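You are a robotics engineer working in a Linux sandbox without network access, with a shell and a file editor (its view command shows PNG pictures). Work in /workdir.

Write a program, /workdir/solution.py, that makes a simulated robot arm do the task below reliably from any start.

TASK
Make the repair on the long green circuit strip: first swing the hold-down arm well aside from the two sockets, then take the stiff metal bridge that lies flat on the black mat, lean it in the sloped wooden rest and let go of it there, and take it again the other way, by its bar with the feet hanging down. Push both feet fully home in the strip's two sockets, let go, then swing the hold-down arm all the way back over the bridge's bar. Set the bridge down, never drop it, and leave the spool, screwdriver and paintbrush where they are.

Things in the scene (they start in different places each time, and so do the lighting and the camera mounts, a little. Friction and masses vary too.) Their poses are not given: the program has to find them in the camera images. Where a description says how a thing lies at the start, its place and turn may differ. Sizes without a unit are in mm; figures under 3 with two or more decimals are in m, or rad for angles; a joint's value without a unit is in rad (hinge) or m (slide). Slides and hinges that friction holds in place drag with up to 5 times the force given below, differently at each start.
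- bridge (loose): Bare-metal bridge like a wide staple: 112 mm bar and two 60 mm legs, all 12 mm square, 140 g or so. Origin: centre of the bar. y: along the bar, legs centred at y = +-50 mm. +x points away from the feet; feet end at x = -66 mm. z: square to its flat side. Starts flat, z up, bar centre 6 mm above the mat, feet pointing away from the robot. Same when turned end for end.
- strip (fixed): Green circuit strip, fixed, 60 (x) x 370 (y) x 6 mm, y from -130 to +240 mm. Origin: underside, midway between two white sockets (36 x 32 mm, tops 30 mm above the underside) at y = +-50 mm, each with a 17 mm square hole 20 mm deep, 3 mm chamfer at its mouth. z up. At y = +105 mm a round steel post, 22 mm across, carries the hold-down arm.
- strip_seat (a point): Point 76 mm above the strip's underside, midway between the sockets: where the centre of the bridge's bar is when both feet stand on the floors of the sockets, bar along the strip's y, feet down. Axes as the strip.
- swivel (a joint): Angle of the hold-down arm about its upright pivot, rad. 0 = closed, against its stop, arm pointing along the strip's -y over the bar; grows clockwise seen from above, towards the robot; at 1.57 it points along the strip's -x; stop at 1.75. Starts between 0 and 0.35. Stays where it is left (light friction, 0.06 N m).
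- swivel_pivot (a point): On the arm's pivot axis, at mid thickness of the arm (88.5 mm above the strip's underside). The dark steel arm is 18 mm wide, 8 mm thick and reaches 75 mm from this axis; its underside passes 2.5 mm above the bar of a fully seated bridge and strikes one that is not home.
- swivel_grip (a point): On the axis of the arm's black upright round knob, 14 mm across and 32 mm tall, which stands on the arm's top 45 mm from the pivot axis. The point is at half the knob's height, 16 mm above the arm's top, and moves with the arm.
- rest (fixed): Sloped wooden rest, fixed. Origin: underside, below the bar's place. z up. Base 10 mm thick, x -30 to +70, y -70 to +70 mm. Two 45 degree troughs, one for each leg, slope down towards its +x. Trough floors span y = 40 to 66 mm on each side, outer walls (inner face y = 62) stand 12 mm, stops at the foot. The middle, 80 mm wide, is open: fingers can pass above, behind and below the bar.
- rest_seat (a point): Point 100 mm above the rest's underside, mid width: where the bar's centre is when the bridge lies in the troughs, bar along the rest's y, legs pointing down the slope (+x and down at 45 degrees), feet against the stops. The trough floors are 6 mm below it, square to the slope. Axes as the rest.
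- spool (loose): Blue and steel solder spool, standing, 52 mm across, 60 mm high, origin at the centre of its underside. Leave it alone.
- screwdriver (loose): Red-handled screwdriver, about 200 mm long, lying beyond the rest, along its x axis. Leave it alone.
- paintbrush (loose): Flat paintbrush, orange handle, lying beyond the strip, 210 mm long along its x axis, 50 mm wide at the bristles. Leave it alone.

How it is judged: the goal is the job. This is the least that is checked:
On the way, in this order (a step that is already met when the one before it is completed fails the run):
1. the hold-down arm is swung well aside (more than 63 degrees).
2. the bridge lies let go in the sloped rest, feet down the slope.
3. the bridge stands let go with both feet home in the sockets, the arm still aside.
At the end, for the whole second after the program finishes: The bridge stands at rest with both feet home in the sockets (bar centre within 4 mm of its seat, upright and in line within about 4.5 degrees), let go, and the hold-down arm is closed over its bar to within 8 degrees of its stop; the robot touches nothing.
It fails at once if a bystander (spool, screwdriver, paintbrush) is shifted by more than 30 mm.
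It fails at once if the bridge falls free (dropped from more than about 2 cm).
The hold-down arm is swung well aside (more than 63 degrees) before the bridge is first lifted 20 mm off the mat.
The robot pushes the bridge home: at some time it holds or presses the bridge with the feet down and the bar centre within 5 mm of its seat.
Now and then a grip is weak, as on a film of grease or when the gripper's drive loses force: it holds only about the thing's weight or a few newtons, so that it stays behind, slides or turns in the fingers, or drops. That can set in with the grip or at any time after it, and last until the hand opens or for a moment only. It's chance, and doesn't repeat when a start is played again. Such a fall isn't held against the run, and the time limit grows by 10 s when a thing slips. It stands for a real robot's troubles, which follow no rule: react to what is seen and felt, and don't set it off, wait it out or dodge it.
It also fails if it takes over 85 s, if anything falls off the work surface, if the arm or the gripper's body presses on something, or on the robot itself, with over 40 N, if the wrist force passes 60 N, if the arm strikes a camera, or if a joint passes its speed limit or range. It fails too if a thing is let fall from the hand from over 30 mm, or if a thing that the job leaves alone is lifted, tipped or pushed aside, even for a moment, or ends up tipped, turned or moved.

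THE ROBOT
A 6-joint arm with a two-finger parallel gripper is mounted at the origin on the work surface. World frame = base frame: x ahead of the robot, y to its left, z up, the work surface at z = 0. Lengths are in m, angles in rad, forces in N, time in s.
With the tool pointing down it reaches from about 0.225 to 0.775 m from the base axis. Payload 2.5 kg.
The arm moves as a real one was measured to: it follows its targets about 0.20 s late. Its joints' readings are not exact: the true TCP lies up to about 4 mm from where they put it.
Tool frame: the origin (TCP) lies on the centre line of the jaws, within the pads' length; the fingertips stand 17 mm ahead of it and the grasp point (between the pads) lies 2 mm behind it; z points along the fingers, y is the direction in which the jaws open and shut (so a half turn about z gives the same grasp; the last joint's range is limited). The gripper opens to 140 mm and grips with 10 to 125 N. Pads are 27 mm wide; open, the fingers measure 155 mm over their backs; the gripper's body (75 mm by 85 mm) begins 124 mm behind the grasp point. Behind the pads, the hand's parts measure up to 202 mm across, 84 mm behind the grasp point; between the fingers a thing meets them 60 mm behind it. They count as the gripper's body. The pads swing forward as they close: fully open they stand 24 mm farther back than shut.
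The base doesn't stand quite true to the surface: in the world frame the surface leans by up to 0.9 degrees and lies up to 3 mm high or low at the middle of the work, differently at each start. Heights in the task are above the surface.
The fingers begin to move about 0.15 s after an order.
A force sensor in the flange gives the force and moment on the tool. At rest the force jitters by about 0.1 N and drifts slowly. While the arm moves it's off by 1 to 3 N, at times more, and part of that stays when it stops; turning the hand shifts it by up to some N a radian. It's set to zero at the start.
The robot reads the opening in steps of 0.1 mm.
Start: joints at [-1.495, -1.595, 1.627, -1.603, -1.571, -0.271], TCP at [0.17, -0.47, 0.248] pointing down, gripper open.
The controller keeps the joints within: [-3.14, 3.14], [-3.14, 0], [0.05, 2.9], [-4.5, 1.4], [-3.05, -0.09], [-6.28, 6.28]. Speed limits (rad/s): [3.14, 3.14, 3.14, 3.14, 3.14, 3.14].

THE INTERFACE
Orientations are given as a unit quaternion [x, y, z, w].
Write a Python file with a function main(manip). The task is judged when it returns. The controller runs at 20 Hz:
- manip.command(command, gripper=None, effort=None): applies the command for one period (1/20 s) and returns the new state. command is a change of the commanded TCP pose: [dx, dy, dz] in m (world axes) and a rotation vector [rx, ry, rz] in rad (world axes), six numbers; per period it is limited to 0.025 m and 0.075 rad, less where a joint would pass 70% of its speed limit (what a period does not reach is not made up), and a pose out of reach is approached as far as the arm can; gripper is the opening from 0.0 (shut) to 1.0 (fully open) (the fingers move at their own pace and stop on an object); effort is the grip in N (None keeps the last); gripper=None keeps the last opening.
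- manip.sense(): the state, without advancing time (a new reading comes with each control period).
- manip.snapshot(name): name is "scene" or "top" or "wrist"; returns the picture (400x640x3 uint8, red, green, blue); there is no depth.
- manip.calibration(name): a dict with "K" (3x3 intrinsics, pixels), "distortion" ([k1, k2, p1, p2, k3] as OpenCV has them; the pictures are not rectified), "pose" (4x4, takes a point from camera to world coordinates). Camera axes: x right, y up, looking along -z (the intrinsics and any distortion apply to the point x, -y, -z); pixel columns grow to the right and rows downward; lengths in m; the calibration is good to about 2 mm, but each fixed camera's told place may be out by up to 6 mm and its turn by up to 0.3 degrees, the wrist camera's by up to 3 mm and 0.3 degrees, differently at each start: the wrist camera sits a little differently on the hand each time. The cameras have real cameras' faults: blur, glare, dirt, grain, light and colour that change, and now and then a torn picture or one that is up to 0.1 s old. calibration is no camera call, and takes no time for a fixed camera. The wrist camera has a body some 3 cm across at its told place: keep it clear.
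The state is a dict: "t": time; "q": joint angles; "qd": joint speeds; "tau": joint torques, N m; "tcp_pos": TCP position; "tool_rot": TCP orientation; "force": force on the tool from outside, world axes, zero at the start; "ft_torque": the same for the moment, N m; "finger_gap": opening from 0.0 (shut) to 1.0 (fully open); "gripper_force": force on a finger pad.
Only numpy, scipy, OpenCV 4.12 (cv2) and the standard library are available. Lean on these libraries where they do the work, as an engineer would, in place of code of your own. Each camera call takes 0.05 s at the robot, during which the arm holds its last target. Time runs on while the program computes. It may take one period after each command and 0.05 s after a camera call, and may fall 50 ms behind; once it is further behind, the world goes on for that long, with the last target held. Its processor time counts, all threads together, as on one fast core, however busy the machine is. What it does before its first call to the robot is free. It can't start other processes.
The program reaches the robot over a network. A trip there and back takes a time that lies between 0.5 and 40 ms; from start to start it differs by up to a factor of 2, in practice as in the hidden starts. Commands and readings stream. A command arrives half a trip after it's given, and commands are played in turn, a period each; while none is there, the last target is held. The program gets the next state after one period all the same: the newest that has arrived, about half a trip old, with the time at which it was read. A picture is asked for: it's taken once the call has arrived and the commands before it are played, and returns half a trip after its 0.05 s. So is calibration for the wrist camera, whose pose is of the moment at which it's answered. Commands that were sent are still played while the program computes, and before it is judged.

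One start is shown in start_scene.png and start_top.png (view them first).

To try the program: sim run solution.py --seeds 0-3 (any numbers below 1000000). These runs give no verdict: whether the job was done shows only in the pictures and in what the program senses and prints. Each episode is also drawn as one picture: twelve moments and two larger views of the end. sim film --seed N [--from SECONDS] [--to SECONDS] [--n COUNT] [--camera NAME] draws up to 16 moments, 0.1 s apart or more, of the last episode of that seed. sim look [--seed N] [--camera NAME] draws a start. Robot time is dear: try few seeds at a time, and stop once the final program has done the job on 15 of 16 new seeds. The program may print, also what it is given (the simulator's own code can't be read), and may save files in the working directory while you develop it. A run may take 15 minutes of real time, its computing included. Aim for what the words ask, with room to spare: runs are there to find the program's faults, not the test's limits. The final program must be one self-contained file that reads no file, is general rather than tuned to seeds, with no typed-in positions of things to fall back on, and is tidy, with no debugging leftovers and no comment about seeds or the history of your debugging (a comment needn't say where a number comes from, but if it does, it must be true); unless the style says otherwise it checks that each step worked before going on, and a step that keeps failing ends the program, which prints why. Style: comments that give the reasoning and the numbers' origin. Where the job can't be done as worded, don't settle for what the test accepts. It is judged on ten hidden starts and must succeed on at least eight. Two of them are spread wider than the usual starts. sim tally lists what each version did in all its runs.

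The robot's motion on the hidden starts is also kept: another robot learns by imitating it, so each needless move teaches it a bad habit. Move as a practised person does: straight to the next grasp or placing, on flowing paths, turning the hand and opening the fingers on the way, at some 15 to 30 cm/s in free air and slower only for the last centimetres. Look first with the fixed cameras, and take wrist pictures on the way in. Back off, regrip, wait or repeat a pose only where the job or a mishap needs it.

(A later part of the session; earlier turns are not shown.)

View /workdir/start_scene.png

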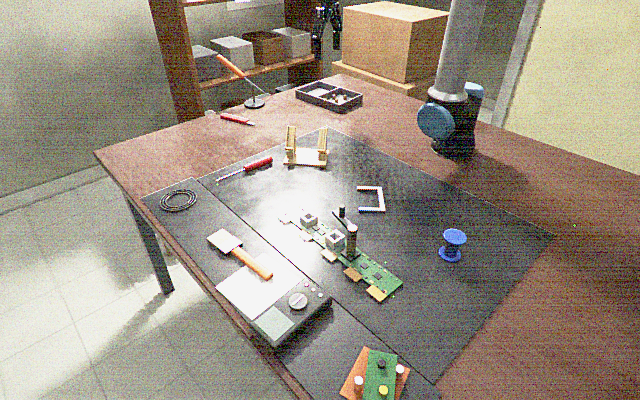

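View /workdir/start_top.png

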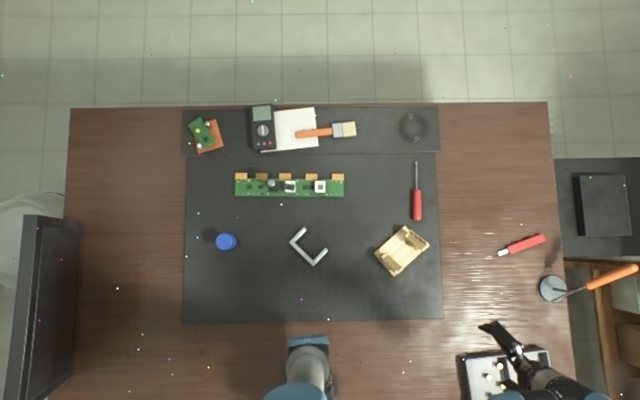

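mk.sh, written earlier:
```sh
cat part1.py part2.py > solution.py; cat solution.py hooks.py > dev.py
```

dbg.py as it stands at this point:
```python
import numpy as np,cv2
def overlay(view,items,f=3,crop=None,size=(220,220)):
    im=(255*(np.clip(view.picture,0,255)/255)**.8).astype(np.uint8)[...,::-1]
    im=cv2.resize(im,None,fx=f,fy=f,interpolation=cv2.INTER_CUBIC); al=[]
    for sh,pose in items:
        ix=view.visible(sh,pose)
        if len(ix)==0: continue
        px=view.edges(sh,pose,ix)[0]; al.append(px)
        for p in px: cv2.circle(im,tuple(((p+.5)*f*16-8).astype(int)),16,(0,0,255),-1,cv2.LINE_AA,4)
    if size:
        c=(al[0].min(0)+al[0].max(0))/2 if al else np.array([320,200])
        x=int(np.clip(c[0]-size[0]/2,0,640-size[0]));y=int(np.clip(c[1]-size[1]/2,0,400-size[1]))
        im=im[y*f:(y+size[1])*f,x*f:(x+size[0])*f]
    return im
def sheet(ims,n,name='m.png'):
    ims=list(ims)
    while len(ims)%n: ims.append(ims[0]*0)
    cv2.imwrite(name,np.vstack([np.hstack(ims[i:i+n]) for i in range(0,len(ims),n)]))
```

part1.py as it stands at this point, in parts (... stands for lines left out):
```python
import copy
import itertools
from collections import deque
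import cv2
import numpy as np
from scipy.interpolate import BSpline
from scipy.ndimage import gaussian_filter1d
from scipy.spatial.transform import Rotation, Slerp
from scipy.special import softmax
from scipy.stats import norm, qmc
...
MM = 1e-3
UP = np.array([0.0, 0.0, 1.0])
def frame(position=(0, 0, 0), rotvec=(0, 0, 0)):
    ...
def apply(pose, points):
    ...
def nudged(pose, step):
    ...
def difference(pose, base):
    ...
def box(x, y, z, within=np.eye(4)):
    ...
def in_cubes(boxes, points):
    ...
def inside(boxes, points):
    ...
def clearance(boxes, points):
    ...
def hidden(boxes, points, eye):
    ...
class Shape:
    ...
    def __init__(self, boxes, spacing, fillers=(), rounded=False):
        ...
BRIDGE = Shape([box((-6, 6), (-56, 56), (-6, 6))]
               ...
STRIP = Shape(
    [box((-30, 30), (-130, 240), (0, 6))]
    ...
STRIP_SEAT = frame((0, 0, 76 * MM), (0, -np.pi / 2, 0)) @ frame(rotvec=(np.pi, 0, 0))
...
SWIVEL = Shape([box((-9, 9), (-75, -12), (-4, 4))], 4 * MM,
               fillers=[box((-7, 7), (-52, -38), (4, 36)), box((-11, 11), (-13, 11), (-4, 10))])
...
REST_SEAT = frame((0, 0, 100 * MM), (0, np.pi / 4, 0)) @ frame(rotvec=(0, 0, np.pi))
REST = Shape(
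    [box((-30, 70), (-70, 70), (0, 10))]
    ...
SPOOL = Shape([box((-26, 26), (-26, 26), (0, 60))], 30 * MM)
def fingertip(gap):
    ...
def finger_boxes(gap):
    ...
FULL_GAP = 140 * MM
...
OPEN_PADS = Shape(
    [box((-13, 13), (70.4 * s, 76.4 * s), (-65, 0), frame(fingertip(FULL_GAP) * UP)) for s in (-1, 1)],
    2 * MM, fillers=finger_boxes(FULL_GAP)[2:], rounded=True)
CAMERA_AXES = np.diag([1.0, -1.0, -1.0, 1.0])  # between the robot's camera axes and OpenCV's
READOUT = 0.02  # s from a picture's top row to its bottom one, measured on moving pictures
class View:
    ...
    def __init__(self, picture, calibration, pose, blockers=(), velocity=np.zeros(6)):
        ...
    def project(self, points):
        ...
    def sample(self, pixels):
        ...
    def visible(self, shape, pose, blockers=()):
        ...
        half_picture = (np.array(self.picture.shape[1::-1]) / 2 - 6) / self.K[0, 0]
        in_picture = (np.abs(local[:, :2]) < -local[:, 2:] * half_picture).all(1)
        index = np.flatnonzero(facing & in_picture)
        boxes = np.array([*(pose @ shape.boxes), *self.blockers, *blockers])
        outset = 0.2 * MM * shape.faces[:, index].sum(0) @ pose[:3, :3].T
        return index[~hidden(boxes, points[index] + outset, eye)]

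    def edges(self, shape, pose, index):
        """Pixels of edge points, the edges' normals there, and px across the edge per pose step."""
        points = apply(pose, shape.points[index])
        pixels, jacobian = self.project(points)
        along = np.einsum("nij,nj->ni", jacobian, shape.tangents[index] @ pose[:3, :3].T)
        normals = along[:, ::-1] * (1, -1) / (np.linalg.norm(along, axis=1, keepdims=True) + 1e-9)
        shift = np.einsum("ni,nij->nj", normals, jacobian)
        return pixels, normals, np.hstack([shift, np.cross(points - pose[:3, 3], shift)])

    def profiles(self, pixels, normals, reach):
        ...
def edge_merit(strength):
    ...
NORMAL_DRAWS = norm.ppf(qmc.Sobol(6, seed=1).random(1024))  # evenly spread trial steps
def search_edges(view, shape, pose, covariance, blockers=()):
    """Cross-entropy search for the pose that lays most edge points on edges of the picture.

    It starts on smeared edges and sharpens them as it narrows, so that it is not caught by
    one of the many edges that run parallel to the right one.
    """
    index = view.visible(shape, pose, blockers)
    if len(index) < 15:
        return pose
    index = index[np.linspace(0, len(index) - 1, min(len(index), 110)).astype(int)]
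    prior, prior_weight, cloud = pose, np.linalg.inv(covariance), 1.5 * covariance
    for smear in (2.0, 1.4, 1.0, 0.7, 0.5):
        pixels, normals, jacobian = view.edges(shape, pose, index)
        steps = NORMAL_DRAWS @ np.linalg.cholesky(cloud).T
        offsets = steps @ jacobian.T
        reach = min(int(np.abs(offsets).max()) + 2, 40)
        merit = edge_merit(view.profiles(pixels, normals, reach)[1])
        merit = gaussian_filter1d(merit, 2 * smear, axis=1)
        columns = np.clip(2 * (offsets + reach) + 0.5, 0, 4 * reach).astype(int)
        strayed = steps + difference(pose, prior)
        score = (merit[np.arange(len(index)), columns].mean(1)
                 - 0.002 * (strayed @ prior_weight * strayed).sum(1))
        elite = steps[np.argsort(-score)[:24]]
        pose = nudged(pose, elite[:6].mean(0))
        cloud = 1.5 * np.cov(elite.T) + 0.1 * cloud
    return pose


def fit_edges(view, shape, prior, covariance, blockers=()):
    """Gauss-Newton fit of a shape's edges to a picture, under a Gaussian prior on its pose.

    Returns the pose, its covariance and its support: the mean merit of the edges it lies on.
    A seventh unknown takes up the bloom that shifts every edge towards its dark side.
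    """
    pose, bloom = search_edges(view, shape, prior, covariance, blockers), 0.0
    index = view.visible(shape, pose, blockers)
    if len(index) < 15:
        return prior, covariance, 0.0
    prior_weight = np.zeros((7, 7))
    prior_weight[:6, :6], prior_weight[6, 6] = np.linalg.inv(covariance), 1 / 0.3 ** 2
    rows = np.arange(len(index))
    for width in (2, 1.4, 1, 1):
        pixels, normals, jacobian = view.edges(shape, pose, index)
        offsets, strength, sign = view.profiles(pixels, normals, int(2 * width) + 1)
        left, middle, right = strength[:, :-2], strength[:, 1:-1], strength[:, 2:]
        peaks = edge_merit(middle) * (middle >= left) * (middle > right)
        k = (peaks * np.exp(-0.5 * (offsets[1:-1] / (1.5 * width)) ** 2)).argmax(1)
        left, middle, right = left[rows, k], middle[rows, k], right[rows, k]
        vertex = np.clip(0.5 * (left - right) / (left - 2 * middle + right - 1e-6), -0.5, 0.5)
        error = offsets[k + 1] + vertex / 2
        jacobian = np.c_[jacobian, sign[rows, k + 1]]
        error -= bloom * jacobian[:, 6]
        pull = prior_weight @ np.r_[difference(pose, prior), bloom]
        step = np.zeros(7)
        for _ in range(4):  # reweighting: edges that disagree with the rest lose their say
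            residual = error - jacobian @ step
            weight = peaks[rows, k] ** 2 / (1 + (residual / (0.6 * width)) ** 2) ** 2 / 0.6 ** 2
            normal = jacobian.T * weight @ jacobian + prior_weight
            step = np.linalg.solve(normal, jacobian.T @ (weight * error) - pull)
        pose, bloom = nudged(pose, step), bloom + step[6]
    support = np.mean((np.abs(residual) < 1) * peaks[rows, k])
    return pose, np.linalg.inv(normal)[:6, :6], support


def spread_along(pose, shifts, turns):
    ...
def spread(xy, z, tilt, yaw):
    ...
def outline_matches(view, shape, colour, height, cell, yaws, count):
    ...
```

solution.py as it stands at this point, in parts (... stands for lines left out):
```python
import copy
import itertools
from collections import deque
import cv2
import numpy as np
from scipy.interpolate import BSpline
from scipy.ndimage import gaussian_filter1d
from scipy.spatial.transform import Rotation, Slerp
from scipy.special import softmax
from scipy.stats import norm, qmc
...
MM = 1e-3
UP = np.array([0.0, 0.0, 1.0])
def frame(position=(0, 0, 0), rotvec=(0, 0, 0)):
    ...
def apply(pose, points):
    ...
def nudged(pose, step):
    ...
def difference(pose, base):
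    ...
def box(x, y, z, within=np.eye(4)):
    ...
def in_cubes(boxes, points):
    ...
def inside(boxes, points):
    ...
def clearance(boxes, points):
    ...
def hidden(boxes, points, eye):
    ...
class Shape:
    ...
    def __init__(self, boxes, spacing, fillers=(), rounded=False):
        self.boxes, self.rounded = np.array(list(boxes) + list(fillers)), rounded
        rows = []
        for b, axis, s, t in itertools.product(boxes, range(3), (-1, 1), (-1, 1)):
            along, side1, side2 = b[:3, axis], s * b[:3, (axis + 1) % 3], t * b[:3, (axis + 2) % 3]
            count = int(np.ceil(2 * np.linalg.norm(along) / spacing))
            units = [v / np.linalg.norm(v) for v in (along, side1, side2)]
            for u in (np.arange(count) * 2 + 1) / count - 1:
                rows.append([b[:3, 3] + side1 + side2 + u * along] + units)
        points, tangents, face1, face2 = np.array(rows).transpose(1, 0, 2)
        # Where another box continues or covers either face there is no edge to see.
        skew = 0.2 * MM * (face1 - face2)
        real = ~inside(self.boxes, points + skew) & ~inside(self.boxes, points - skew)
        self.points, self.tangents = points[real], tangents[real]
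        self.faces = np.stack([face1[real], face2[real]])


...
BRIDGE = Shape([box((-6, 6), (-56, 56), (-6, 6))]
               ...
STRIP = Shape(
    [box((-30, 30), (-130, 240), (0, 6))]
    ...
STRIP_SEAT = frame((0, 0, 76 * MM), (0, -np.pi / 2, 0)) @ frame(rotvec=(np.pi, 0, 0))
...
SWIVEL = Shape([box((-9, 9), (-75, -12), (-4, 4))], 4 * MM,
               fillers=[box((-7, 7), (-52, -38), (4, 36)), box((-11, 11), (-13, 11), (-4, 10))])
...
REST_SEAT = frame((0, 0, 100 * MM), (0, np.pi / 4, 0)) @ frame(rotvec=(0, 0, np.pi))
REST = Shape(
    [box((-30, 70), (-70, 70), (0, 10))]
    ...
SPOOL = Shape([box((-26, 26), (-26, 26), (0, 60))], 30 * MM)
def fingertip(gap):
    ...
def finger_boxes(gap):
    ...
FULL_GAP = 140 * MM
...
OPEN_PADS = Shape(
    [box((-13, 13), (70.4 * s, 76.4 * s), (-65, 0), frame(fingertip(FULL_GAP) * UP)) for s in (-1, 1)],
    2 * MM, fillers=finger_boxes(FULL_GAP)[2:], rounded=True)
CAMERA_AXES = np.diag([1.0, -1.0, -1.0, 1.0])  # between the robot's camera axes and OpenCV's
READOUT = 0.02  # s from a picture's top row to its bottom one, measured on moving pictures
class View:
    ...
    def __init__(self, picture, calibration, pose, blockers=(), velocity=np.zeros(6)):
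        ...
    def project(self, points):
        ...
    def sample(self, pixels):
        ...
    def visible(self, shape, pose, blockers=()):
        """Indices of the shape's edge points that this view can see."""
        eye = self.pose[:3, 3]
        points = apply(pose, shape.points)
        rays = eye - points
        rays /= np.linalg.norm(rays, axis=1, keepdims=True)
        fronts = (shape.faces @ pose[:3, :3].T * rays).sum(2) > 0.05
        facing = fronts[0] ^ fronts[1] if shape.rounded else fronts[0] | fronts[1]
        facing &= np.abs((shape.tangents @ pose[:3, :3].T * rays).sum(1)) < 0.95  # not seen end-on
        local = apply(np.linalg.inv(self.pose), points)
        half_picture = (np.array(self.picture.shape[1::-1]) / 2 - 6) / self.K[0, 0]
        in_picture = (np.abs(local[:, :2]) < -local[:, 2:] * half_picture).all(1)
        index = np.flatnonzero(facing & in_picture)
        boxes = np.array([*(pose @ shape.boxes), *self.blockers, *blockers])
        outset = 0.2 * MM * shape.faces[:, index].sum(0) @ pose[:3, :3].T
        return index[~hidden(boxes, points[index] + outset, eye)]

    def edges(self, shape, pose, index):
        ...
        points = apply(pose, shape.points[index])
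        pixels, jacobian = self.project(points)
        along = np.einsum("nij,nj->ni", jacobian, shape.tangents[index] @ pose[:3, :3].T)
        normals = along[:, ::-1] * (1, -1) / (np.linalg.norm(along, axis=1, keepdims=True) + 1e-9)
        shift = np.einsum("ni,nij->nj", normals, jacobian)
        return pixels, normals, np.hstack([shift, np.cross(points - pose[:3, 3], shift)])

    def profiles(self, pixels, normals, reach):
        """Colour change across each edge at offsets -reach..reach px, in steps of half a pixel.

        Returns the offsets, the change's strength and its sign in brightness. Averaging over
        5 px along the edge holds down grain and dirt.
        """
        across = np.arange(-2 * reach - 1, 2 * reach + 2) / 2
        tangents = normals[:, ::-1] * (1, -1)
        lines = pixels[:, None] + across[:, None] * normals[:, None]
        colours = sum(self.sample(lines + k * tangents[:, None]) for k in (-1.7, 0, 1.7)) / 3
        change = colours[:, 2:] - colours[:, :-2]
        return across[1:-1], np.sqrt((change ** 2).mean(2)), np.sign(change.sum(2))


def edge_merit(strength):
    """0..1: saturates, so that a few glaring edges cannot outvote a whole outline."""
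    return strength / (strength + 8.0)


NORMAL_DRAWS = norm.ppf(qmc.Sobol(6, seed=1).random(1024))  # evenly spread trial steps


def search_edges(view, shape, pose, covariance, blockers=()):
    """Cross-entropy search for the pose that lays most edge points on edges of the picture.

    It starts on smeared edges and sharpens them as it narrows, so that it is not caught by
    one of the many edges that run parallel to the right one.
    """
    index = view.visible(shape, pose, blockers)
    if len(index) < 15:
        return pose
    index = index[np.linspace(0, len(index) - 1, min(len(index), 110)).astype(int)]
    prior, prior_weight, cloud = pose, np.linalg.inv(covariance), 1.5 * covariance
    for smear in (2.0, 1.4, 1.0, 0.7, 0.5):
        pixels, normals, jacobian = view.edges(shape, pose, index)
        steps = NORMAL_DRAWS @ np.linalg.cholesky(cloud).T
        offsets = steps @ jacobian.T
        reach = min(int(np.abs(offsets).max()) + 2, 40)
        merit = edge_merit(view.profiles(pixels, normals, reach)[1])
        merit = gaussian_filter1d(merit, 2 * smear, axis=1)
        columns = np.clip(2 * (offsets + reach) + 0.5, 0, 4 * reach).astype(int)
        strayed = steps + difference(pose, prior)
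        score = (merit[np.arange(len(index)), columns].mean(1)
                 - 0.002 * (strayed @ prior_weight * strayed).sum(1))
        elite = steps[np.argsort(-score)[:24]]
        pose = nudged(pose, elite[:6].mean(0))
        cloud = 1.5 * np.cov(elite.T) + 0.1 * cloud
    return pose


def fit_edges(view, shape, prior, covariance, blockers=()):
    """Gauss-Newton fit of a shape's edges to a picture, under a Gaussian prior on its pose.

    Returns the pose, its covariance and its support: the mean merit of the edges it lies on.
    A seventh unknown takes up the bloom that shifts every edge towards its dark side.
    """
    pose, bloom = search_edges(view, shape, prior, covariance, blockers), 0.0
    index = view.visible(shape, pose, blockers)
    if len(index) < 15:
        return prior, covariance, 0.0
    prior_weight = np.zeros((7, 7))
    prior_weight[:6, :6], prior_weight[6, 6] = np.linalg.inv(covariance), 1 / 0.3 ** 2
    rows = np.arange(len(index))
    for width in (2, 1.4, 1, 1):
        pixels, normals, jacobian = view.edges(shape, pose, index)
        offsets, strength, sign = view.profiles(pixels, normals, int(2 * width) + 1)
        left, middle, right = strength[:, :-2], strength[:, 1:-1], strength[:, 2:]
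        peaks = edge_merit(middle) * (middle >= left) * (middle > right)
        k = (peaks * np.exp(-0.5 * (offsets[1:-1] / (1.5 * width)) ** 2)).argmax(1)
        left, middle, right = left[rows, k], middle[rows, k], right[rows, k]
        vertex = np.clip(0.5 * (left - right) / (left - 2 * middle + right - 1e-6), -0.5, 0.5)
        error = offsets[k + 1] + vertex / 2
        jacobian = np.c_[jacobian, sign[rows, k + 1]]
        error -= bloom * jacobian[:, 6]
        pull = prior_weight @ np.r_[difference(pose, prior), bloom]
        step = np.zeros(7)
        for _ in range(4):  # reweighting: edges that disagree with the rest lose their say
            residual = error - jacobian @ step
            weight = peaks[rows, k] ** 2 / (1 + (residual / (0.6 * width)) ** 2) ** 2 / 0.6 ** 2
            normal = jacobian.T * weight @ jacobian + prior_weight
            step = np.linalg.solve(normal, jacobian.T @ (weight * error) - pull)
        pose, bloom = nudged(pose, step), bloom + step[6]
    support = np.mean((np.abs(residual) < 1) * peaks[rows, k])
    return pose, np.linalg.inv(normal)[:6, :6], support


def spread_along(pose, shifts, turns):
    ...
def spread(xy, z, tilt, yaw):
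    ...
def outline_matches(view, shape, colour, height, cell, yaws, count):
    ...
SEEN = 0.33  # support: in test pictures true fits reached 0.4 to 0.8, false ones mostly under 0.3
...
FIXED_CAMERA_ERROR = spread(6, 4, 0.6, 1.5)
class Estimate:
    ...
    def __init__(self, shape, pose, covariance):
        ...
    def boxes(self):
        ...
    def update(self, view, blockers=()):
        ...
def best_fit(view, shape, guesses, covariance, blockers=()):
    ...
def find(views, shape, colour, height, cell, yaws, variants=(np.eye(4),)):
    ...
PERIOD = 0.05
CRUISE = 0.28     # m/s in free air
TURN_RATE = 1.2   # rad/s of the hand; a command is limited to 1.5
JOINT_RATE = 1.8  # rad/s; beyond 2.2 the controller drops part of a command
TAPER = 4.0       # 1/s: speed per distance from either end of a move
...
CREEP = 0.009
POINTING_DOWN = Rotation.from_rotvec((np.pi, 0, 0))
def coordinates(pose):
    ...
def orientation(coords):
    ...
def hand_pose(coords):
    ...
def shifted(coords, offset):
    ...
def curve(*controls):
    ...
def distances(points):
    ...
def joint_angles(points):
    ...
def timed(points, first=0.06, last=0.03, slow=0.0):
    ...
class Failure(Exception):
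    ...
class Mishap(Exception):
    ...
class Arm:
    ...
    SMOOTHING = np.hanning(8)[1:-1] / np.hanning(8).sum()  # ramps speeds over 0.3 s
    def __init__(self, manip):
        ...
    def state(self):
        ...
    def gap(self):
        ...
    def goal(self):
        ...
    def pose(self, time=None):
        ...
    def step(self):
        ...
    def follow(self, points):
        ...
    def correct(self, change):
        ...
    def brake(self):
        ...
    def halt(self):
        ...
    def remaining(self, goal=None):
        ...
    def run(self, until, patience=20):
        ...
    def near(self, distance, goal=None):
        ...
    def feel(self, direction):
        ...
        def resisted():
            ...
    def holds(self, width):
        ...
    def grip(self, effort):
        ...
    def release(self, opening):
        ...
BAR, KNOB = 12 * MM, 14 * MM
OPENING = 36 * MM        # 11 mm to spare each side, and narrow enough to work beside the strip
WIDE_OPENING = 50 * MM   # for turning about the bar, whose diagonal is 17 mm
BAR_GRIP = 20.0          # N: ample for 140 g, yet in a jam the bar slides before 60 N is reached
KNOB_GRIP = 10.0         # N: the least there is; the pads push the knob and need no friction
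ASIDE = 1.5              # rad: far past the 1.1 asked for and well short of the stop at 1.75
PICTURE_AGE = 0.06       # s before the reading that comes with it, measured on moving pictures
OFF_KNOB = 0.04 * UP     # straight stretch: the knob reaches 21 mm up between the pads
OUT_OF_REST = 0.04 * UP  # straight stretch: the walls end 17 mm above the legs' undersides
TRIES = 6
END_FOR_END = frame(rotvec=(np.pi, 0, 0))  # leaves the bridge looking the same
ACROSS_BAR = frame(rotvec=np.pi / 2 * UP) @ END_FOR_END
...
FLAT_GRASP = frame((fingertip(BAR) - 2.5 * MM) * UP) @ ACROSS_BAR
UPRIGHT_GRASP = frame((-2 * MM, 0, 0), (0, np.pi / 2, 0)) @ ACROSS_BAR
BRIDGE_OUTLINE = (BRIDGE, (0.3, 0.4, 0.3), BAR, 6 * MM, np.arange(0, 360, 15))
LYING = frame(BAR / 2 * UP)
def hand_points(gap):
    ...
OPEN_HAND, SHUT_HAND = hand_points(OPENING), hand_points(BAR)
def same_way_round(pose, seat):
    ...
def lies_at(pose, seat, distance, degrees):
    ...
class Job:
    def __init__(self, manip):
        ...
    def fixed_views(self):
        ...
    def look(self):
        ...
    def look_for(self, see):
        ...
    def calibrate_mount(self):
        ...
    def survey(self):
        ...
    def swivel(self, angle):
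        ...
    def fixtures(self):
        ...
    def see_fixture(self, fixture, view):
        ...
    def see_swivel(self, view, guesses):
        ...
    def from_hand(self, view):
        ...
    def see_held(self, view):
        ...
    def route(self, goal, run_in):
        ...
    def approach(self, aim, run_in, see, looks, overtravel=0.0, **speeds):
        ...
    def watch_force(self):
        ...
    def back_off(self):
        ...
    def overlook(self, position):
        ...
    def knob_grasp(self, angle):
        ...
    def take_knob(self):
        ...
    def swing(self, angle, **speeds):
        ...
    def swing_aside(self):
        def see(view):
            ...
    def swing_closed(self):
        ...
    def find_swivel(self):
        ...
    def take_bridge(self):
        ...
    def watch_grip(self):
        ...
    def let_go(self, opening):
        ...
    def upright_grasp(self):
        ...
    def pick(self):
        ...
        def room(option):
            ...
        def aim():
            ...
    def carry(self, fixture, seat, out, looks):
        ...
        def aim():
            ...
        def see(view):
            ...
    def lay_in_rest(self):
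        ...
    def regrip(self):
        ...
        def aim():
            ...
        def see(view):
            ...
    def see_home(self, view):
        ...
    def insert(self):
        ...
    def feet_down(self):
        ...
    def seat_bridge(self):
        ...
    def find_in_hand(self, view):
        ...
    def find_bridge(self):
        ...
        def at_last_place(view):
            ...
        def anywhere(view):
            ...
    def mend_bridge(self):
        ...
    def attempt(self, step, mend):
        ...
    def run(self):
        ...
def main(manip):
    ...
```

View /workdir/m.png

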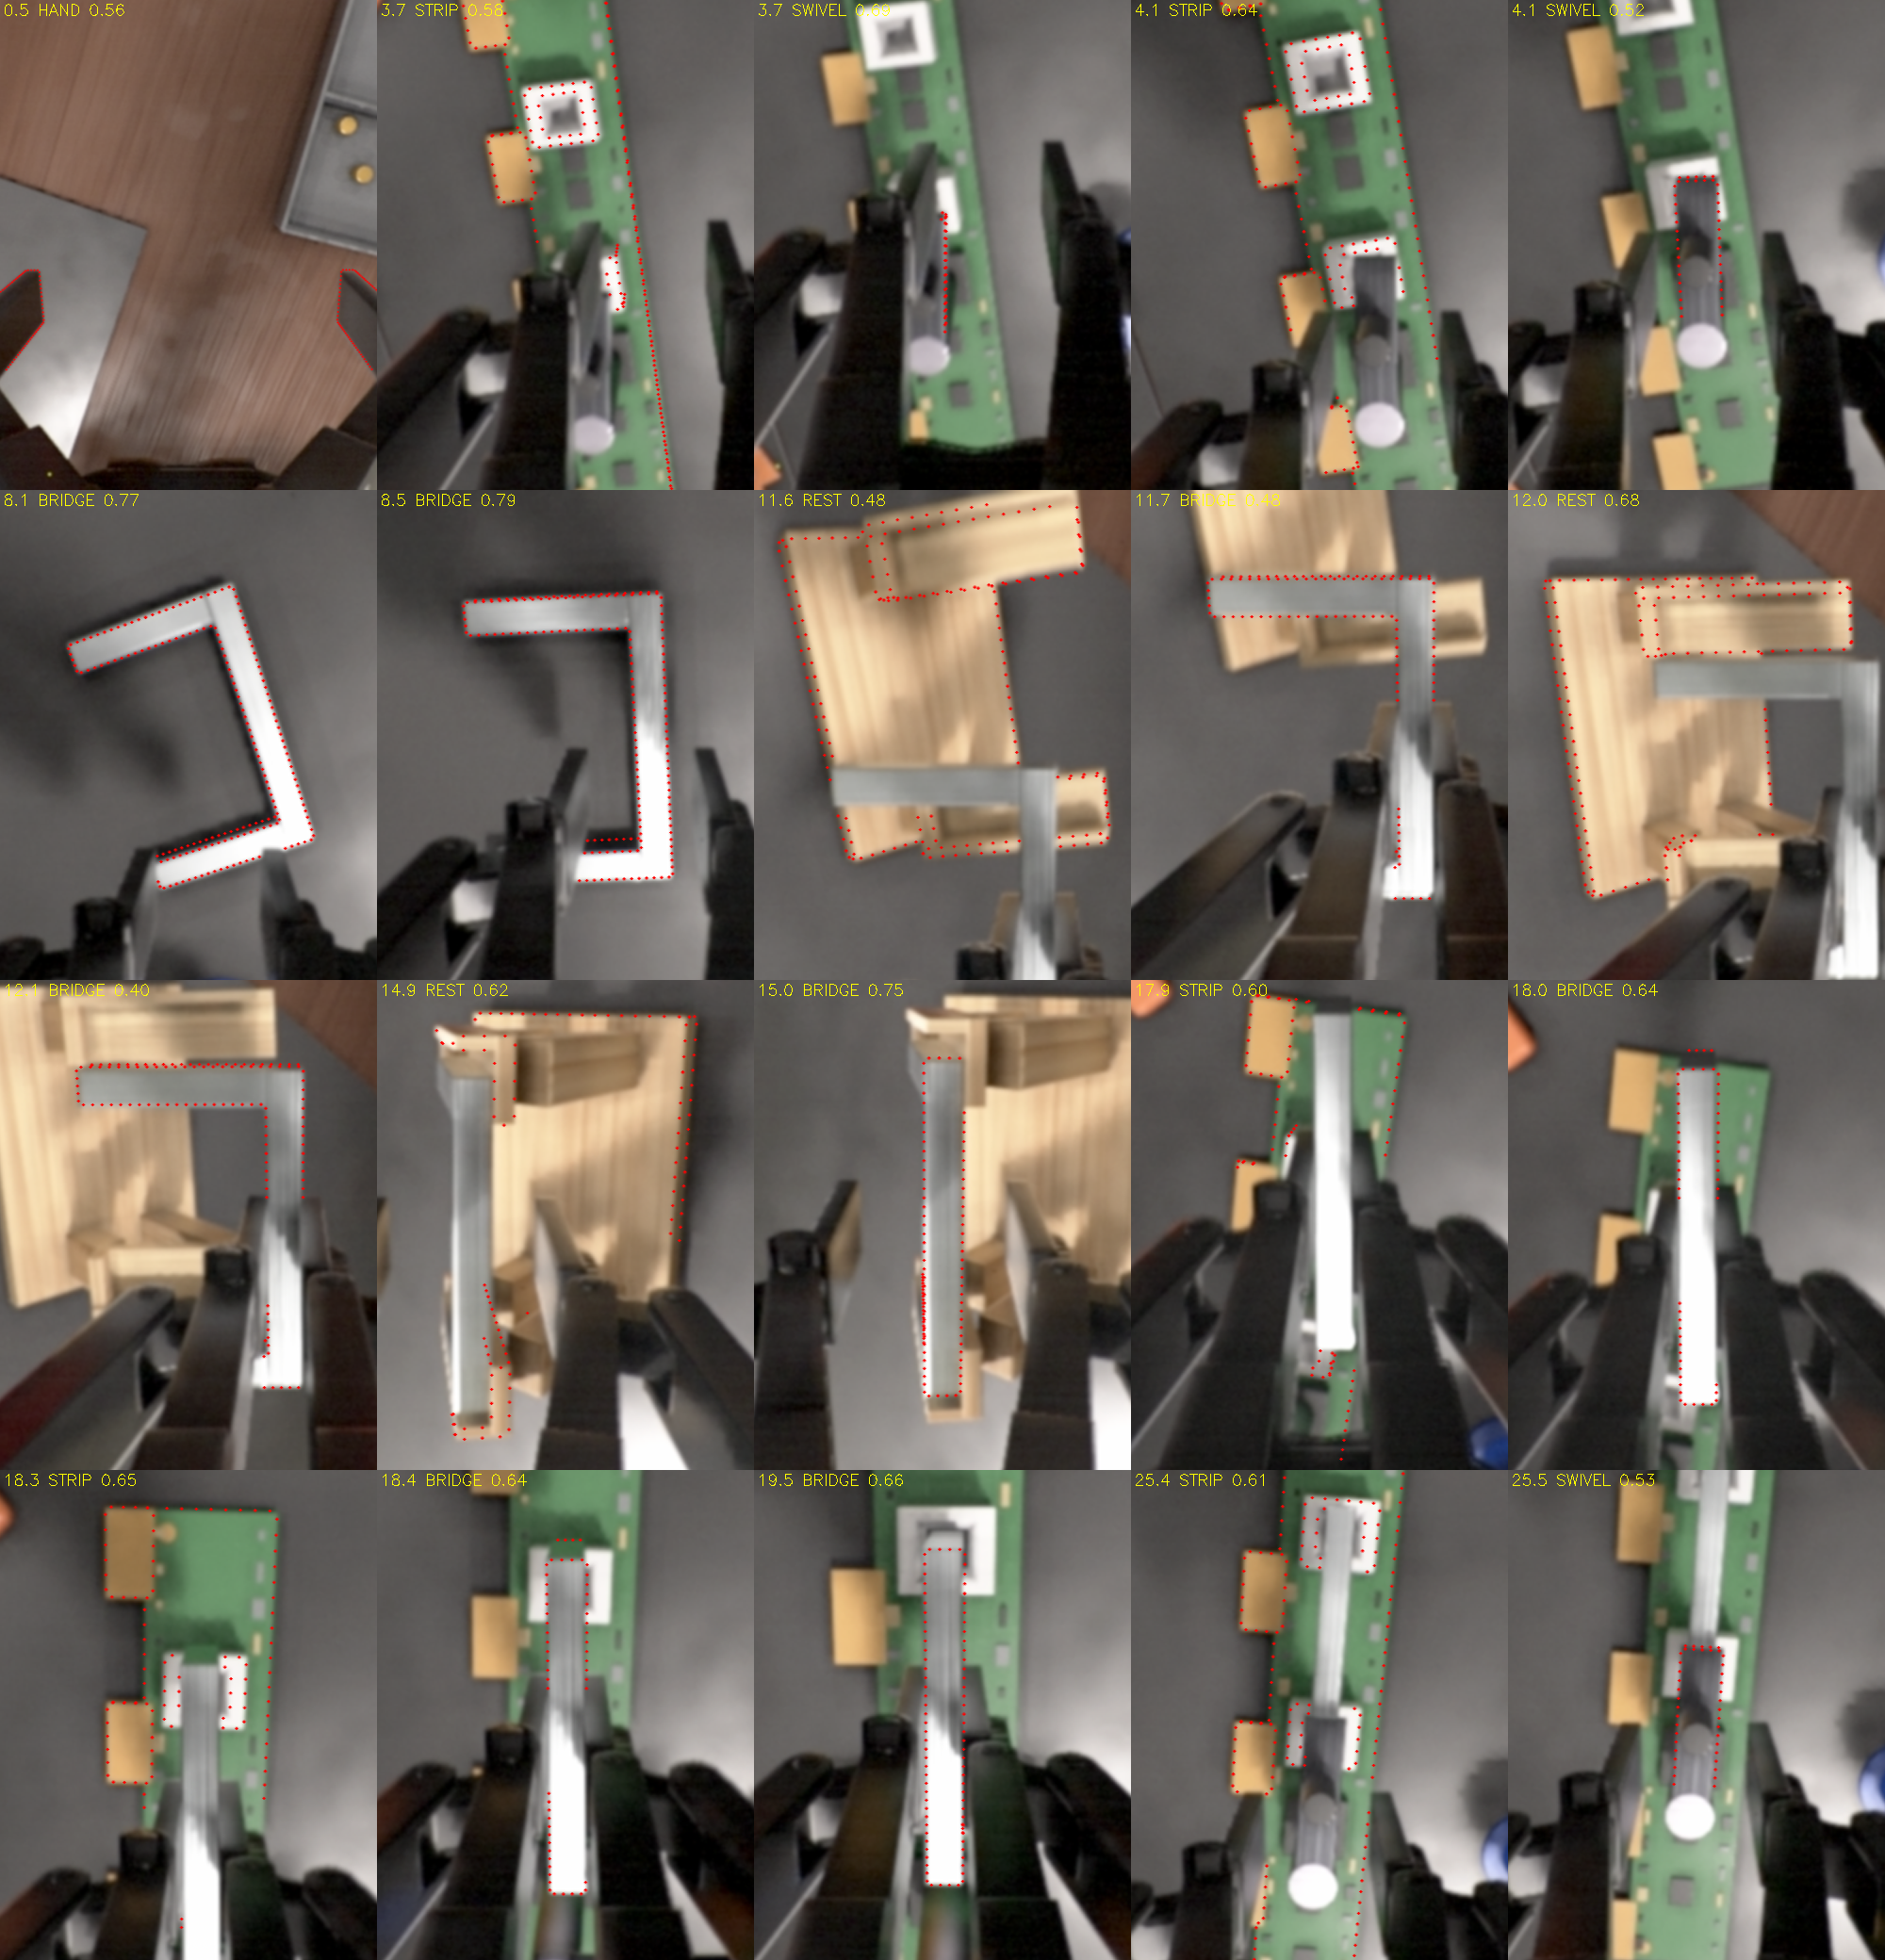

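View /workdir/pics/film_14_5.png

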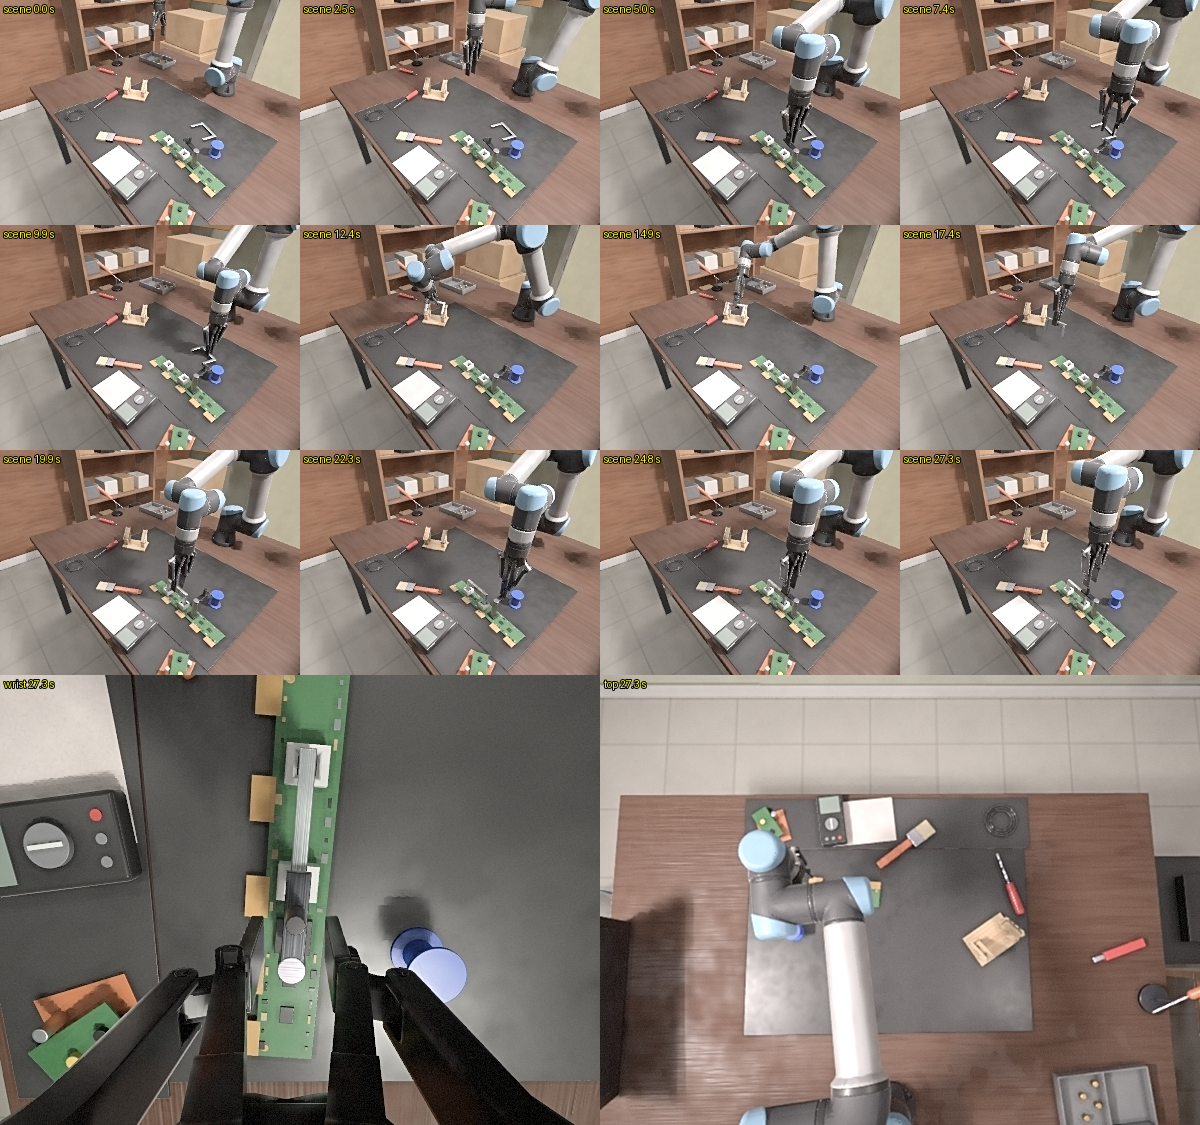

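```bash
cd /workdir; cp solution.py old.py; python3 - <<'E'
s=open('part1.py').read()
s=s.replace('''                rows.append([b[:3, 3] + side1 + side2 + u * along] + units)
        points, tangents, face1, face2 = np.array(rows).transpose(1, 0, 2)
''','''                rows.append([b[:3, 3] + side1 + side2 + u * along, *units, -2 * side2, -2 * side1])
        points, tangents, face1, face2, span1, span2 = np.array(rows).transpose(1, 0, 2)
''').replace('''        self.faces = np.stack([face1[real], face2[real]])
''','''        self.faces = np.stack([face1[real], face2[real]])  # normals of the two faces at each point
        self.spans = np.stack([span1[real], span2[real]])  # across those faces, to their far edges
''')
s=s.replace('''        """Indices of the shape's edge points that this view can see."""''','''        """Indices of the edge points in sight, and which of their two faces are turned this way."""''')
s=s.replace('''        return index[~hidden(boxes, points[index] + outset, eye)]
''','''        index = index[~hidden(boxes, points[index] + outset, eye)]
        return index, fronts[:, index]
''')
s=s.replace('''    def profiles(self''','''    def face_widths(self, shape, pose, index):
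        """Signed px from each edge point across its two faces."""
        shift = self.edges(shape, pose, index)[2][:, :3]
        return (shape.spans[:, index] @ pose[:3, :3].T * shift).sum(2)

    def profiles(self''')
s=s.replace('''    index = view.visible(shape, pose, blockers)
    if len(index) < 15:
        return pose
''','''    index, fronts = view.visible(shape, pose, blockers)
    if len(index) < 15:
        return pose
    # Of a narrow side face only the near edge counts, or laying both on one line would pay double.
    widths = np.abs(view.face_widths(shape, pose, index))
    index = index[fronts.all(0) | (fronts & (widths > NARROW)).any(0) | shape.rounded]
    if len(index) < 10:
        return pose
''')
s=s.replace('''    index = view.visible(shape, pose, blockers)
    if len(index) < 15:
        return prior, covariance, 0.0
''','''    index, fronts = view.visible(shape, pose, blockers)
    if len(index) < 15:
        return prior, covariance, 0.0
    # An edge in the picture belongs to the nearer side of a face, not to both.
    halves = np.where(fronts, view.face_widths(shape, pose, index) / 2, 0)
    low = np.where(halves < 0, halves, -np.inf).max(0)[:, None]
    high = np.where(halves > 0, halves, np.inf).min(0)[:, None]
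''')
s=s.replace('''(middle >= left) * (middle > right)
''','''(middle >= left) * (middle > right)
        peaks *= (offsets[1:-1] >= low) & (offsets[1:-1] <= high)
''')
s=s.replace("NORMAL_DRAWS =","NARROW = 7  # px\nNORMAL_DRAWS =")
open('part1.py','w').write(s)
E
sed -i 's/ix=view.visible(sh,pose)/ix=view.visible(sh,pose)[0]/' dbg.py; sh mk.sh
cat > rep.py <<'E'
import numpy as np,pickle,glob,sys,importlib
from multiprocessing import Pool
import old,solution
np.set_printoptions(precision=1,suppress=True,linewidth=220,sign=' ',floatmode='fixed')
def go(f):
    out=[]
    for x in pickle.load(open(f,'rb'))['fits']:
        r=[]
        for S in(old,solution):
            sh=S.OPEN_PADS if x['name']=='HAND' else getattr(S,x['name'])
            v=S.View(x['raw'],{'K':x['K'],'distortion':x['dist']},x['pose'],x['blk'],x['vel'])
            p,C,su=S.fit_edges(v,sh,x['prior'],x['cov']);r.append((S.difference(p,x['prior'])*1e3,su))
        inhand=np.linalg.norm(x['prior'][:3,3])<.05
        out.append((x['name']+' '+x['by']+(' hand' if inhand else ' high' if x['name']=='BRIDGE' and x['prior'][2,3]>.05 else ''),r,f,x['t']))
    return out
with Pool(4) as p: R=sum(p.map(go,sorted(glob.glob('data/r_*'))[2:]),[])
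for k in sorted({r[0] for r in R}):
    rr=[r for r in R if r[0]==k];print(k,len(rr))
    for i in(0,1):
        d=np.array([r[1][i][0] for r in rr]);su=np.array([r[1][i][1] for r in rr])
        print('    mean',d.mean(0),'rms',np.sqrt((d**2).mean(0)),'su',np.percentile(su,[0,10,50])*100)
for r in R:
    if np.abs(r[1][0][0]-r[1][1][0])[:3].max()>1.5 and 'find' not in r[0] or (abs(r[3]-10.73)<.01): print(r[0],r[2],r[3],*r[1][0],*r[1][1])
E
OPENBLAS_NUM_THREADS=1 python3 rep.py
```

```text
BRIDGE best_fit 1
    mean [ -1.5   1.3  -2.3 100.0  81.2  -0.7] rms [   1.5    1.3    2.3  100.0   81.2    0.7] su [ 79.6  79.6  79.6]
    mean [-1.3 -0.2 -1.2  5.2  7.0  2.1] rms [ 1.3  0.2  1.2  5.2  7.0  2.1] su [ 61.9  61.9  61.9]
BRIDGE best_fit high 17
    mean [ 0.4 -1.9  0.5  7.9  2.3  2.4] rms [  0.8   2.9   1.7  12.6   3.4   4.5] su [ 63.2  65.6  75.0]
    mean [ 0.4 -1.9  0.5  7.9  2.2  2.4] rms [  0.8   2.9   1.7  12.6   3.4   4.5] su [ 63.5  65.6  75.0]
BRIDGE find 16
    mean [ -2.9   0.3   0.9  -0.0   0.1 -51.0] rms [  6.4   5.0   1.8   2.7   1.2  86.6] su [ 66.4  70.7  81.4]
    mean [ -2.9   0.3   0.9  -0.2   0.0 -50.8] rms [  6.4   5.0   1.8   2.6   1.2  86.5] su [ 60.0  64.1  70.9]
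BRIDGE update 18
    mean [ 0.0 -0.4  1.6  3.4  2.0 -3.4] rms [ 1.3  2.5  2.8  6.9  5.0  6.0] su [ 63.8  64.0  74.5]
    mean [ 0.0 -0.5  1.4 -1.2  0.6 -2.8] rms [ 1.4  2.6  2.4  8.1  3.5  6.1] su [ 51.6  54.5  68.1]
BRIDGE update hand 32
    mean [ 0.0  0.2  1.0  0.2 -9.9  0.6] rms [  1.0   0.5   1.9   1.0  16.4   2.1] su [ 40.4  46.9  62.1]
    mean [ 0.2  0.1  0.4  0.1 -3.0  0.7] rms [  1.0   0.5   1.5   1.0  11.4   2.3] su [ 40.1  45.0  63.1]
BRIDGE update high 8
    mean [ -0.4   0.4  -0.1 -37.0  24.1   0.4] rms [  1.3   0.6   0.5  45.1  32.6   2.3] su [ 47.2  54.1  73.8]
    mean [  0.1   0.3  -0.1 -32.0  19.3   0.2] rms [  1.0   0.7   0.5  39.8  29.0   2.4] su [ 45.8  46.8  67.5]
HAND calibrate_mount hand 8
    mean [-0.1  0.4 -0.8  0.4 -0.2 -0.9] rms [ 1.1  0.8  1.7  1.3  0.3  2.3] su [ 54.9  55.6  66.9]
    mean [-0.1  0.4 -0.8  0.4 -0.2 -0.9] rms [ 1.1  0.8  1.7  1.3  0.3  2.3] su [ 54.9  55.6  66.9]
REST find 32
    mean [ -5.1   0.0   0.9  -0.1   0.0 -20.0] rms [  7.8   6.5   1.7   1.6   1.7  55.3] su [ 39.0  46.8  59.4]
    mean [ -4.9   0.2   0.8  -0.3   0.0 -19.0] rms [  7.6   7.2   1.5   1.4   1.5  53.4] su [ 32.8  37.5  45.9]
REST update 24
    mean [-0.9 -0.0  0.3 -1.1  3.0  0.5] rms [ 2.1  2.9  3.0  6.6  6.3  7.4] su [ 40.4  47.6  55.9]
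    mean [-0.9 -0.1  0.4 -2.5  3.9  0.7] rms [  2.2   3.0   3.1  10.6   8.6   7.6] su [ 37.9  43.1  52.3]
STRIP find 16
    mean [ 0.4 -1.2  1.1 -1.1  0.4  2.9] rms [  6.2   6.0   2.1   4.1   1.5  27.1] su [ 63.7  65.0  68.5]
    mean [ 0.4 -1.2  1.1 -1.4  0.3  3.2] rms [  6.4   6.1   2.0   3.9   1.2  27.2] su [ 50.2  50.8  56.3]
STRIP update 41
    mean [-0.8 -1.4  0.5  0.4 -1.1  3.1] rms [ 2.2  2.3  1.4  4.6  3.9  6.0] su [ 55.6  60.1  64.5]
    mean [-0.8 -1.3  0.8 -0.6 -0.3  3.1] rms [ 2.2  2.3  1.5  4.7  4.4  6.1] su [ 38.1  41.2  58.1]
SWIVEL best_fit 41
    mean [  0.1  -0.0  -0.0   0.0  -0.0 112.4] rms [   0.2    0.1    0.0    0.0    0.0  201.1] su [  0.0   0.9  42.4]
    mean [  0.1  -0.0  -0.0   0.0   0.0 131.4] rms [   0.1    0.1    0.0    0.0    0.0  229.5] su [  0.0   1.8  36.7]
BRIDGE update hand data/r_2146790.pkl 10.0333 [ -0.5   0.0   1.6   0.2 -31.7  -1.7] 0.5746628 [ 0.9  0.1 -1.8 -1.1 -5.7 -0.7] 0.6209196
BRIDGE update hand data/r_2146790.pkl 10.4167 [ -0.6  -0.1   4.9  -0.1 -54.7  -0.3] 0.7538801 [ 1.0 -0.0 -1.1 -0.7 23.5  0.7] 0.7191229
BRIDGE update high data/r_2146790.pkl 13.3 [-2.6  0.4 -0.3  6.6  3.5 -1.0] 0.57096606 [  1.4  -0.7  -0.2 -17.5   6.1   2.2] 0.45787394
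BRIDGE update data/r_2146815.pkl 7.3667 [-3.9 -0.9  6.7  3.7  1.9 -8.9] 0.6394868 [-4.2 -1.4  1.0  0.5  1.3 -7.8] 0.55569774
BRIDGE update hand data/r_2146815.pkl 11.175 [ -0.4  -0.2   3.6   0.7 -34.8  -1.2] 0.6048009 [ 0.7 -0.2  0.3 -0.7  7.2 -0.4] 0.4685129
REST update data/r_2147012.pkl 12.675 [-1.4 -0.2 -2.6  2.4  0.2  2.8] 0.5844749 [ -3.8  -4.1  -2.8 -36.4  24.2   4.0] 0.5011116
BRIDGE best_fit data/r_2151153.pkl 10.7333 [ -1.5   1.3  -2.3 100.0  81.2  -0.7] 0.7961014 [-1.3 -0.2 -1.2  5.2  7.0  2.1] 0.61929834
BRIDGE update data/r_2151153.pkl 10.825 [-0.1  0.3 -0.6 21.4 14.9 -0.2] 0.7891185 [ -0.1  -0.9   1.2 -30.8  -7.9   7.4] 0.51644486
REST update data/r_2151153.pkl 15.225 [-3.5 -1.2  1.8  3.9  1.3  0.9] 0.47456756 [-1.3  1.0  4.6 21.4 -9.3  6.4] 0.45082527
BRIDGE update hand data/r_2151153.pkl 15.275 [ -0.0   0.4   1.4   0.9 -17.7  -1.6] 0.46871695 [ 0.8 -0.4 -0.3  0.2 -4.7 -4.2] 0.40050498
STRIP update data/r_2151468.pkl 3.6583 [-2.4 -0.2 -2.5  0.3 -1.3 10.6] 0.60490775 [-2.8  0.3 -0.7 -9.7  7.0  8.7] 0.38105342
BRIDGE update hand data/r_2151468.pkl 11.975 [ -0.4   0.8   1.8   1.8 -11.6  -1.0] 0.5003448 [ 0.3  1.0 -1.1  2.4 13.6  0.3] 0.4990877
```

```bash
cd /workdir; python3 - <<'E'
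s=open('part1.py').read()
s=s.replace('''    def edges(self, shape, pose, index):
        """Pixels of edge points, the edges' normals there, and px across the edge per pose step."""
        points = apply(pose, shape.points[index])
''','''    def edges(self, shape, pose, index, moved=0.0):
        """Pixels of edge points, the edges' normals there, and px across the edge per pose step."""
        points = apply(pose, shape.points[index] + moved)
''')
a=s.index("    def face_widths");b=s.index("    def profiles")
s=s[:a]+'''    def face_widths(self, shape, pose, index, fronts):
        """Signed px from each edge point across its faces, and which points end a narrow side face."""
        shift = self.edges(shape, pose, index)[2][:, :3]
        widths = (shape.spans[:, index] @ pose[:3, :3].T * shift).sum(2) * fronts
        return widths, ~fronts.all(0) & (np.abs(widths).max(0) < 7)

'''+s[b:]
a=s.index("    # Of a narrow side face only");b=s.index("    prior, prior_weight, cloud")
s=s[:a]+'''    some = np.linspace(0, len(index) - 1, min(len(index), 110)).astype(int)
    index, fronts = index[some], fronts[:, some]
    # A narrow side face's two edges are moved as one, or it would pay to lay both on one line.
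    narrow = view.face_widths(shape, pose, index, fronts)[1]
    tied = (shape.spans[:, index] * (fronts & narrow)[..., None]).sum(0)
'''+s[b:]
s=s.replace('''        pixels, normals, jacobian = view.edges(shape, pose, index)
        steps = NORMAL_DRAWS @ np.linalg.cholesky(cloud).T
        offsets = steps @ jacobian.T
''','''        pixels, normals, _ = view.edges(shape, pose, index)
        steps = NORMAL_DRAWS @ np.linalg.cholesky(cloud).T
        offsets = steps @ view.edges(shape, pose, index, tied)[2].T
''')
s=s.replace("NARROW = 7  # px\n","")
s=s.replace('''    halves = np.where(fronts, view.face_widths(shape, pose, index) / 2, 0)
    low = np.where(halves < 0, halves, -np.inf).max(0)[:, None]
    high = np.where(halves > 0, halves, np.inf).min(0)[:, None]
''','''    widths, narrow = view.face_widths(shape, pose, index, fronts)
    low = np.where(widths < 0, widths / 2, -np.inf).max(0)[:, None]
    high = np.where(widths > 0, widths / 2, np.inf).min(0)[:, None]
''')
s=s.replace("    support = np.mean((np.abs(residual) < 1) * peaks[rows, k])\n","    merits = (np.abs(residual) < 1) * peaks[rows, k]\n    support = merits.sum() / max(np.sum(~narrow | (merits > 0)), 15)\n")
open('part1.py','w').write(s)
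E
sh mk.sh; OPENBLAS_NUM_THREADS=1 python3 rep.py
```

```text
BRIDGE best_fit 1
    mean [ -1.5   1.3  -2.3 100.0  81.2  -0.7] rms [   1.5    1.3    2.3  100.0   81.2    0.7] su [ 79.6  79.6  79.6]
    mean [-1.3 -0.2 -1.2  4.7  5.8  2.0] rms [ 1.3  0.2  1.2  4.7  5.8  2.0] su [ 85.5  85.5  85.5]
BRIDGE best_fit high 17
    mean [ 0.4 -1.9  0.5  7.9  2.3  2.4] rms [  0.8   2.9   1.7  12.6   3.4   4.5] su [ 63.2  65.6  75.0]
    mean [ 0.4 -1.9  0.5  7.9  2.2  2.4] rms [  0.8   2.9   1.7  12.6   3.4   4.5] su [ 63.5  65.6  75.0]
BRIDGE find 16
    mean [ -2.9   0.3   0.9  -0.0   0.1 -51.0] rms [  6.4   5.0   1.8   2.7   1.2  86.6] su [ 66.4  70.7  81.4]
    mean [ -2.9   0.3   0.9  -0.2   0.0 -50.7] rms [  6.4   5.0   1.8   2.6   1.2  86.5] su [ 60.0  67.2  76.5]
BRIDGE update 18
    mean [ 0.0 -0.4  1.6  3.4  2.0 -3.4] rms [ 1.3  2.5  2.8  6.9  5.0  6.0] su [ 63.8  64.0  74.5]
    mean [-0.0 -0.4  1.5  1.3  0.8 -3.2] rms [ 1.4  2.5  2.7  4.1  3.6  5.9] su [ 65.5  66.3  80.4]
BRIDGE update hand 32
    mean [ 0.0  0.2  1.0  0.2 -9.9  0.6] rms [  1.0   0.5   1.9   1.0  16.4   2.1] su [ 40.4  46.9  62.1]
    mean [ 0.2  0.2  0.4  0.1 -3.2  0.7] rms [  1.0   0.5   1.5   1.0  11.4   2.2] su [ 46.8  50.8  65.4]
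BRIDGE update high 8
    mean [ -0.4   0.4  -0.1 -37.0  24.1   0.4] rms [  1.3   0.6   0.5  45.1  32.6   2.3] su [ 47.2  54.1  73.8]
    mean [ -0.3   0.4  -0.2 -33.4  25.3   0.1] rms [  1.0   0.6   0.5  43.7  32.5   3.4] su [ 53.3  56.9  74.4]
HAND calibrate_mount hand 8
    mean [-0.1  0.4 -0.8  0.4 -0.2 -0.9] rms [ 1.1  0.8  1.7  1.3  0.3  2.3] su [ 54.9  55.6  66.9]
    mean [-0.1  0.4 -0.8  0.4 -0.2 -0.9] rms [ 1.1  0.8  1.7  1.3  0.3  2.3] su [ 54.9  56.3  66.9]
REST find 32
    mean [ -5.1   0.0   0.9  -0.1   0.0 -20.0] rms [  7.8   6.5   1.7   1.6   1.7  55.3] su [ 39.0  46.8  59.4]
    mean [ -5.2  -0.1   0.9  -0.3   0.0 -18.4] rms [  8.0   6.6   1.5   1.5   1.5  53.5] su [ 40.8  45.1  53.8]
REST update 24
    mean [-0.9 -0.0  0.3 -1.1  3.0  0.5] rms [ 2.1  2.9  3.0  6.6  6.3  7.4] su [ 40.4  47.6  55.9]
    mean [-0.9 -0.0  0.3 -1.6  2.9  0.9] rms [ 2.1  2.9  3.0  6.1  6.2  7.2] su [ 48.4  50.4  59.5]
STRIP find 16
    mean [ 0.4 -1.2  1.1 -1.1  0.4  2.9] rms [  6.2   6.0   2.1   4.1   1.5  27.1] su [ 63.7  65.0  68.5]
    mean [ 0.3 -1.2  1.1 -1.3  0.4  3.2] rms [  6.4   6.0   2.0   4.0   1.2  27.2] su [ 52.7  53.6  60.4]
STRIP update 41
    mean [-0.8 -1.4  0.5  0.4 -1.1  3.1] rms [ 2.2  2.3  1.4  4.6  3.9  6.0] su [ 55.6  60.1  64.5]
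    mean [-0.8 -1.3  0.8 -0.6 -0.3  3.1] rms [ 2.2  2.3  1.5  4.7  4.4  6.1] su [ 40.0  42.7  60.8]
SWIVEL best_fit 41
    mean [  0.1  -0.0  -0.0   0.0  -0.0 112.4] rms [   0.2    0.1    0.0    0.0    0.0  201.1] su [  0.0   0.9  42.4]
    mean [  0.1  -0.0  -0.0   0.0   0.0 107.1] rms [   0.1    0.1    0.0    0.0    0.0  196.4] su [  0.0   1.4  43.9]
BRIDGE update hand data/r_2146790.pkl 10.0333 [ -0.5   0.0   1.6   0.2 -31.7  -1.7] 0.5746628 [ 0.9  0.1 -1.6 -0.9 -5.9 -1.1] 0.6985410962785993
BRIDGE update hand data/r_2146790.pkl 10.4167 [ -0.6  -0.1   4.9  -0.1 -54.7  -0.3] 0.7538801 [ 1.0 -0.0 -1.1 -0.7 23.6  0.7] 0.7293091513893821
BRIDGE update data/r_2146815.pkl 7.3667 [-3.9 -0.9  6.7  3.7  1.9 -8.9] 0.6394868 [-4.2 -1.4  0.9  0.4  1.5 -7.8] 0.6601094804571931
BRIDGE update hand data/r_2146815.pkl 11.175 [ -0.4  -0.2   3.6   0.7 -34.8  -1.2] 0.6048009 [ 0.7 -0.2  0.3 -0.7  7.3 -0.4] 0.56607177231338
BRIDGE update data/r_2151153.pkl 8.3 [-2.4 -0.7  2.6  0.5  7.9  0.1] 0.6379617 [-3.0 -0.4  5.7 -4.8  7.0  1.9] 0.6554173519736842
BRIDGE best_fit data/r_2151153.pkl 10.7333 [ -1.5   1.3  -2.3 100.0  81.2  -0.7] 0.7961014 [-1.3 -0.2 -1.2  4.7  5.8  2.0] 0.8547796143425835
STRIP update data/r_2151468.pkl 3.6583 [-2.4 -0.2 -2.5  0.3 -1.3 10.6] 0.60490775 [ -2.8   0.3  -0.7 -10.0   6.6   8.1] 0.4183877367492116
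BRIDGE update hand data/r_2151468.pkl 11.975 [ -0.4   0.8   1.8   1.8 -11.6  -1.0] 0.5003448 [ 0.2  1.0 -1.8  2.4  3.8  0.3] 0.5956659232620645
```

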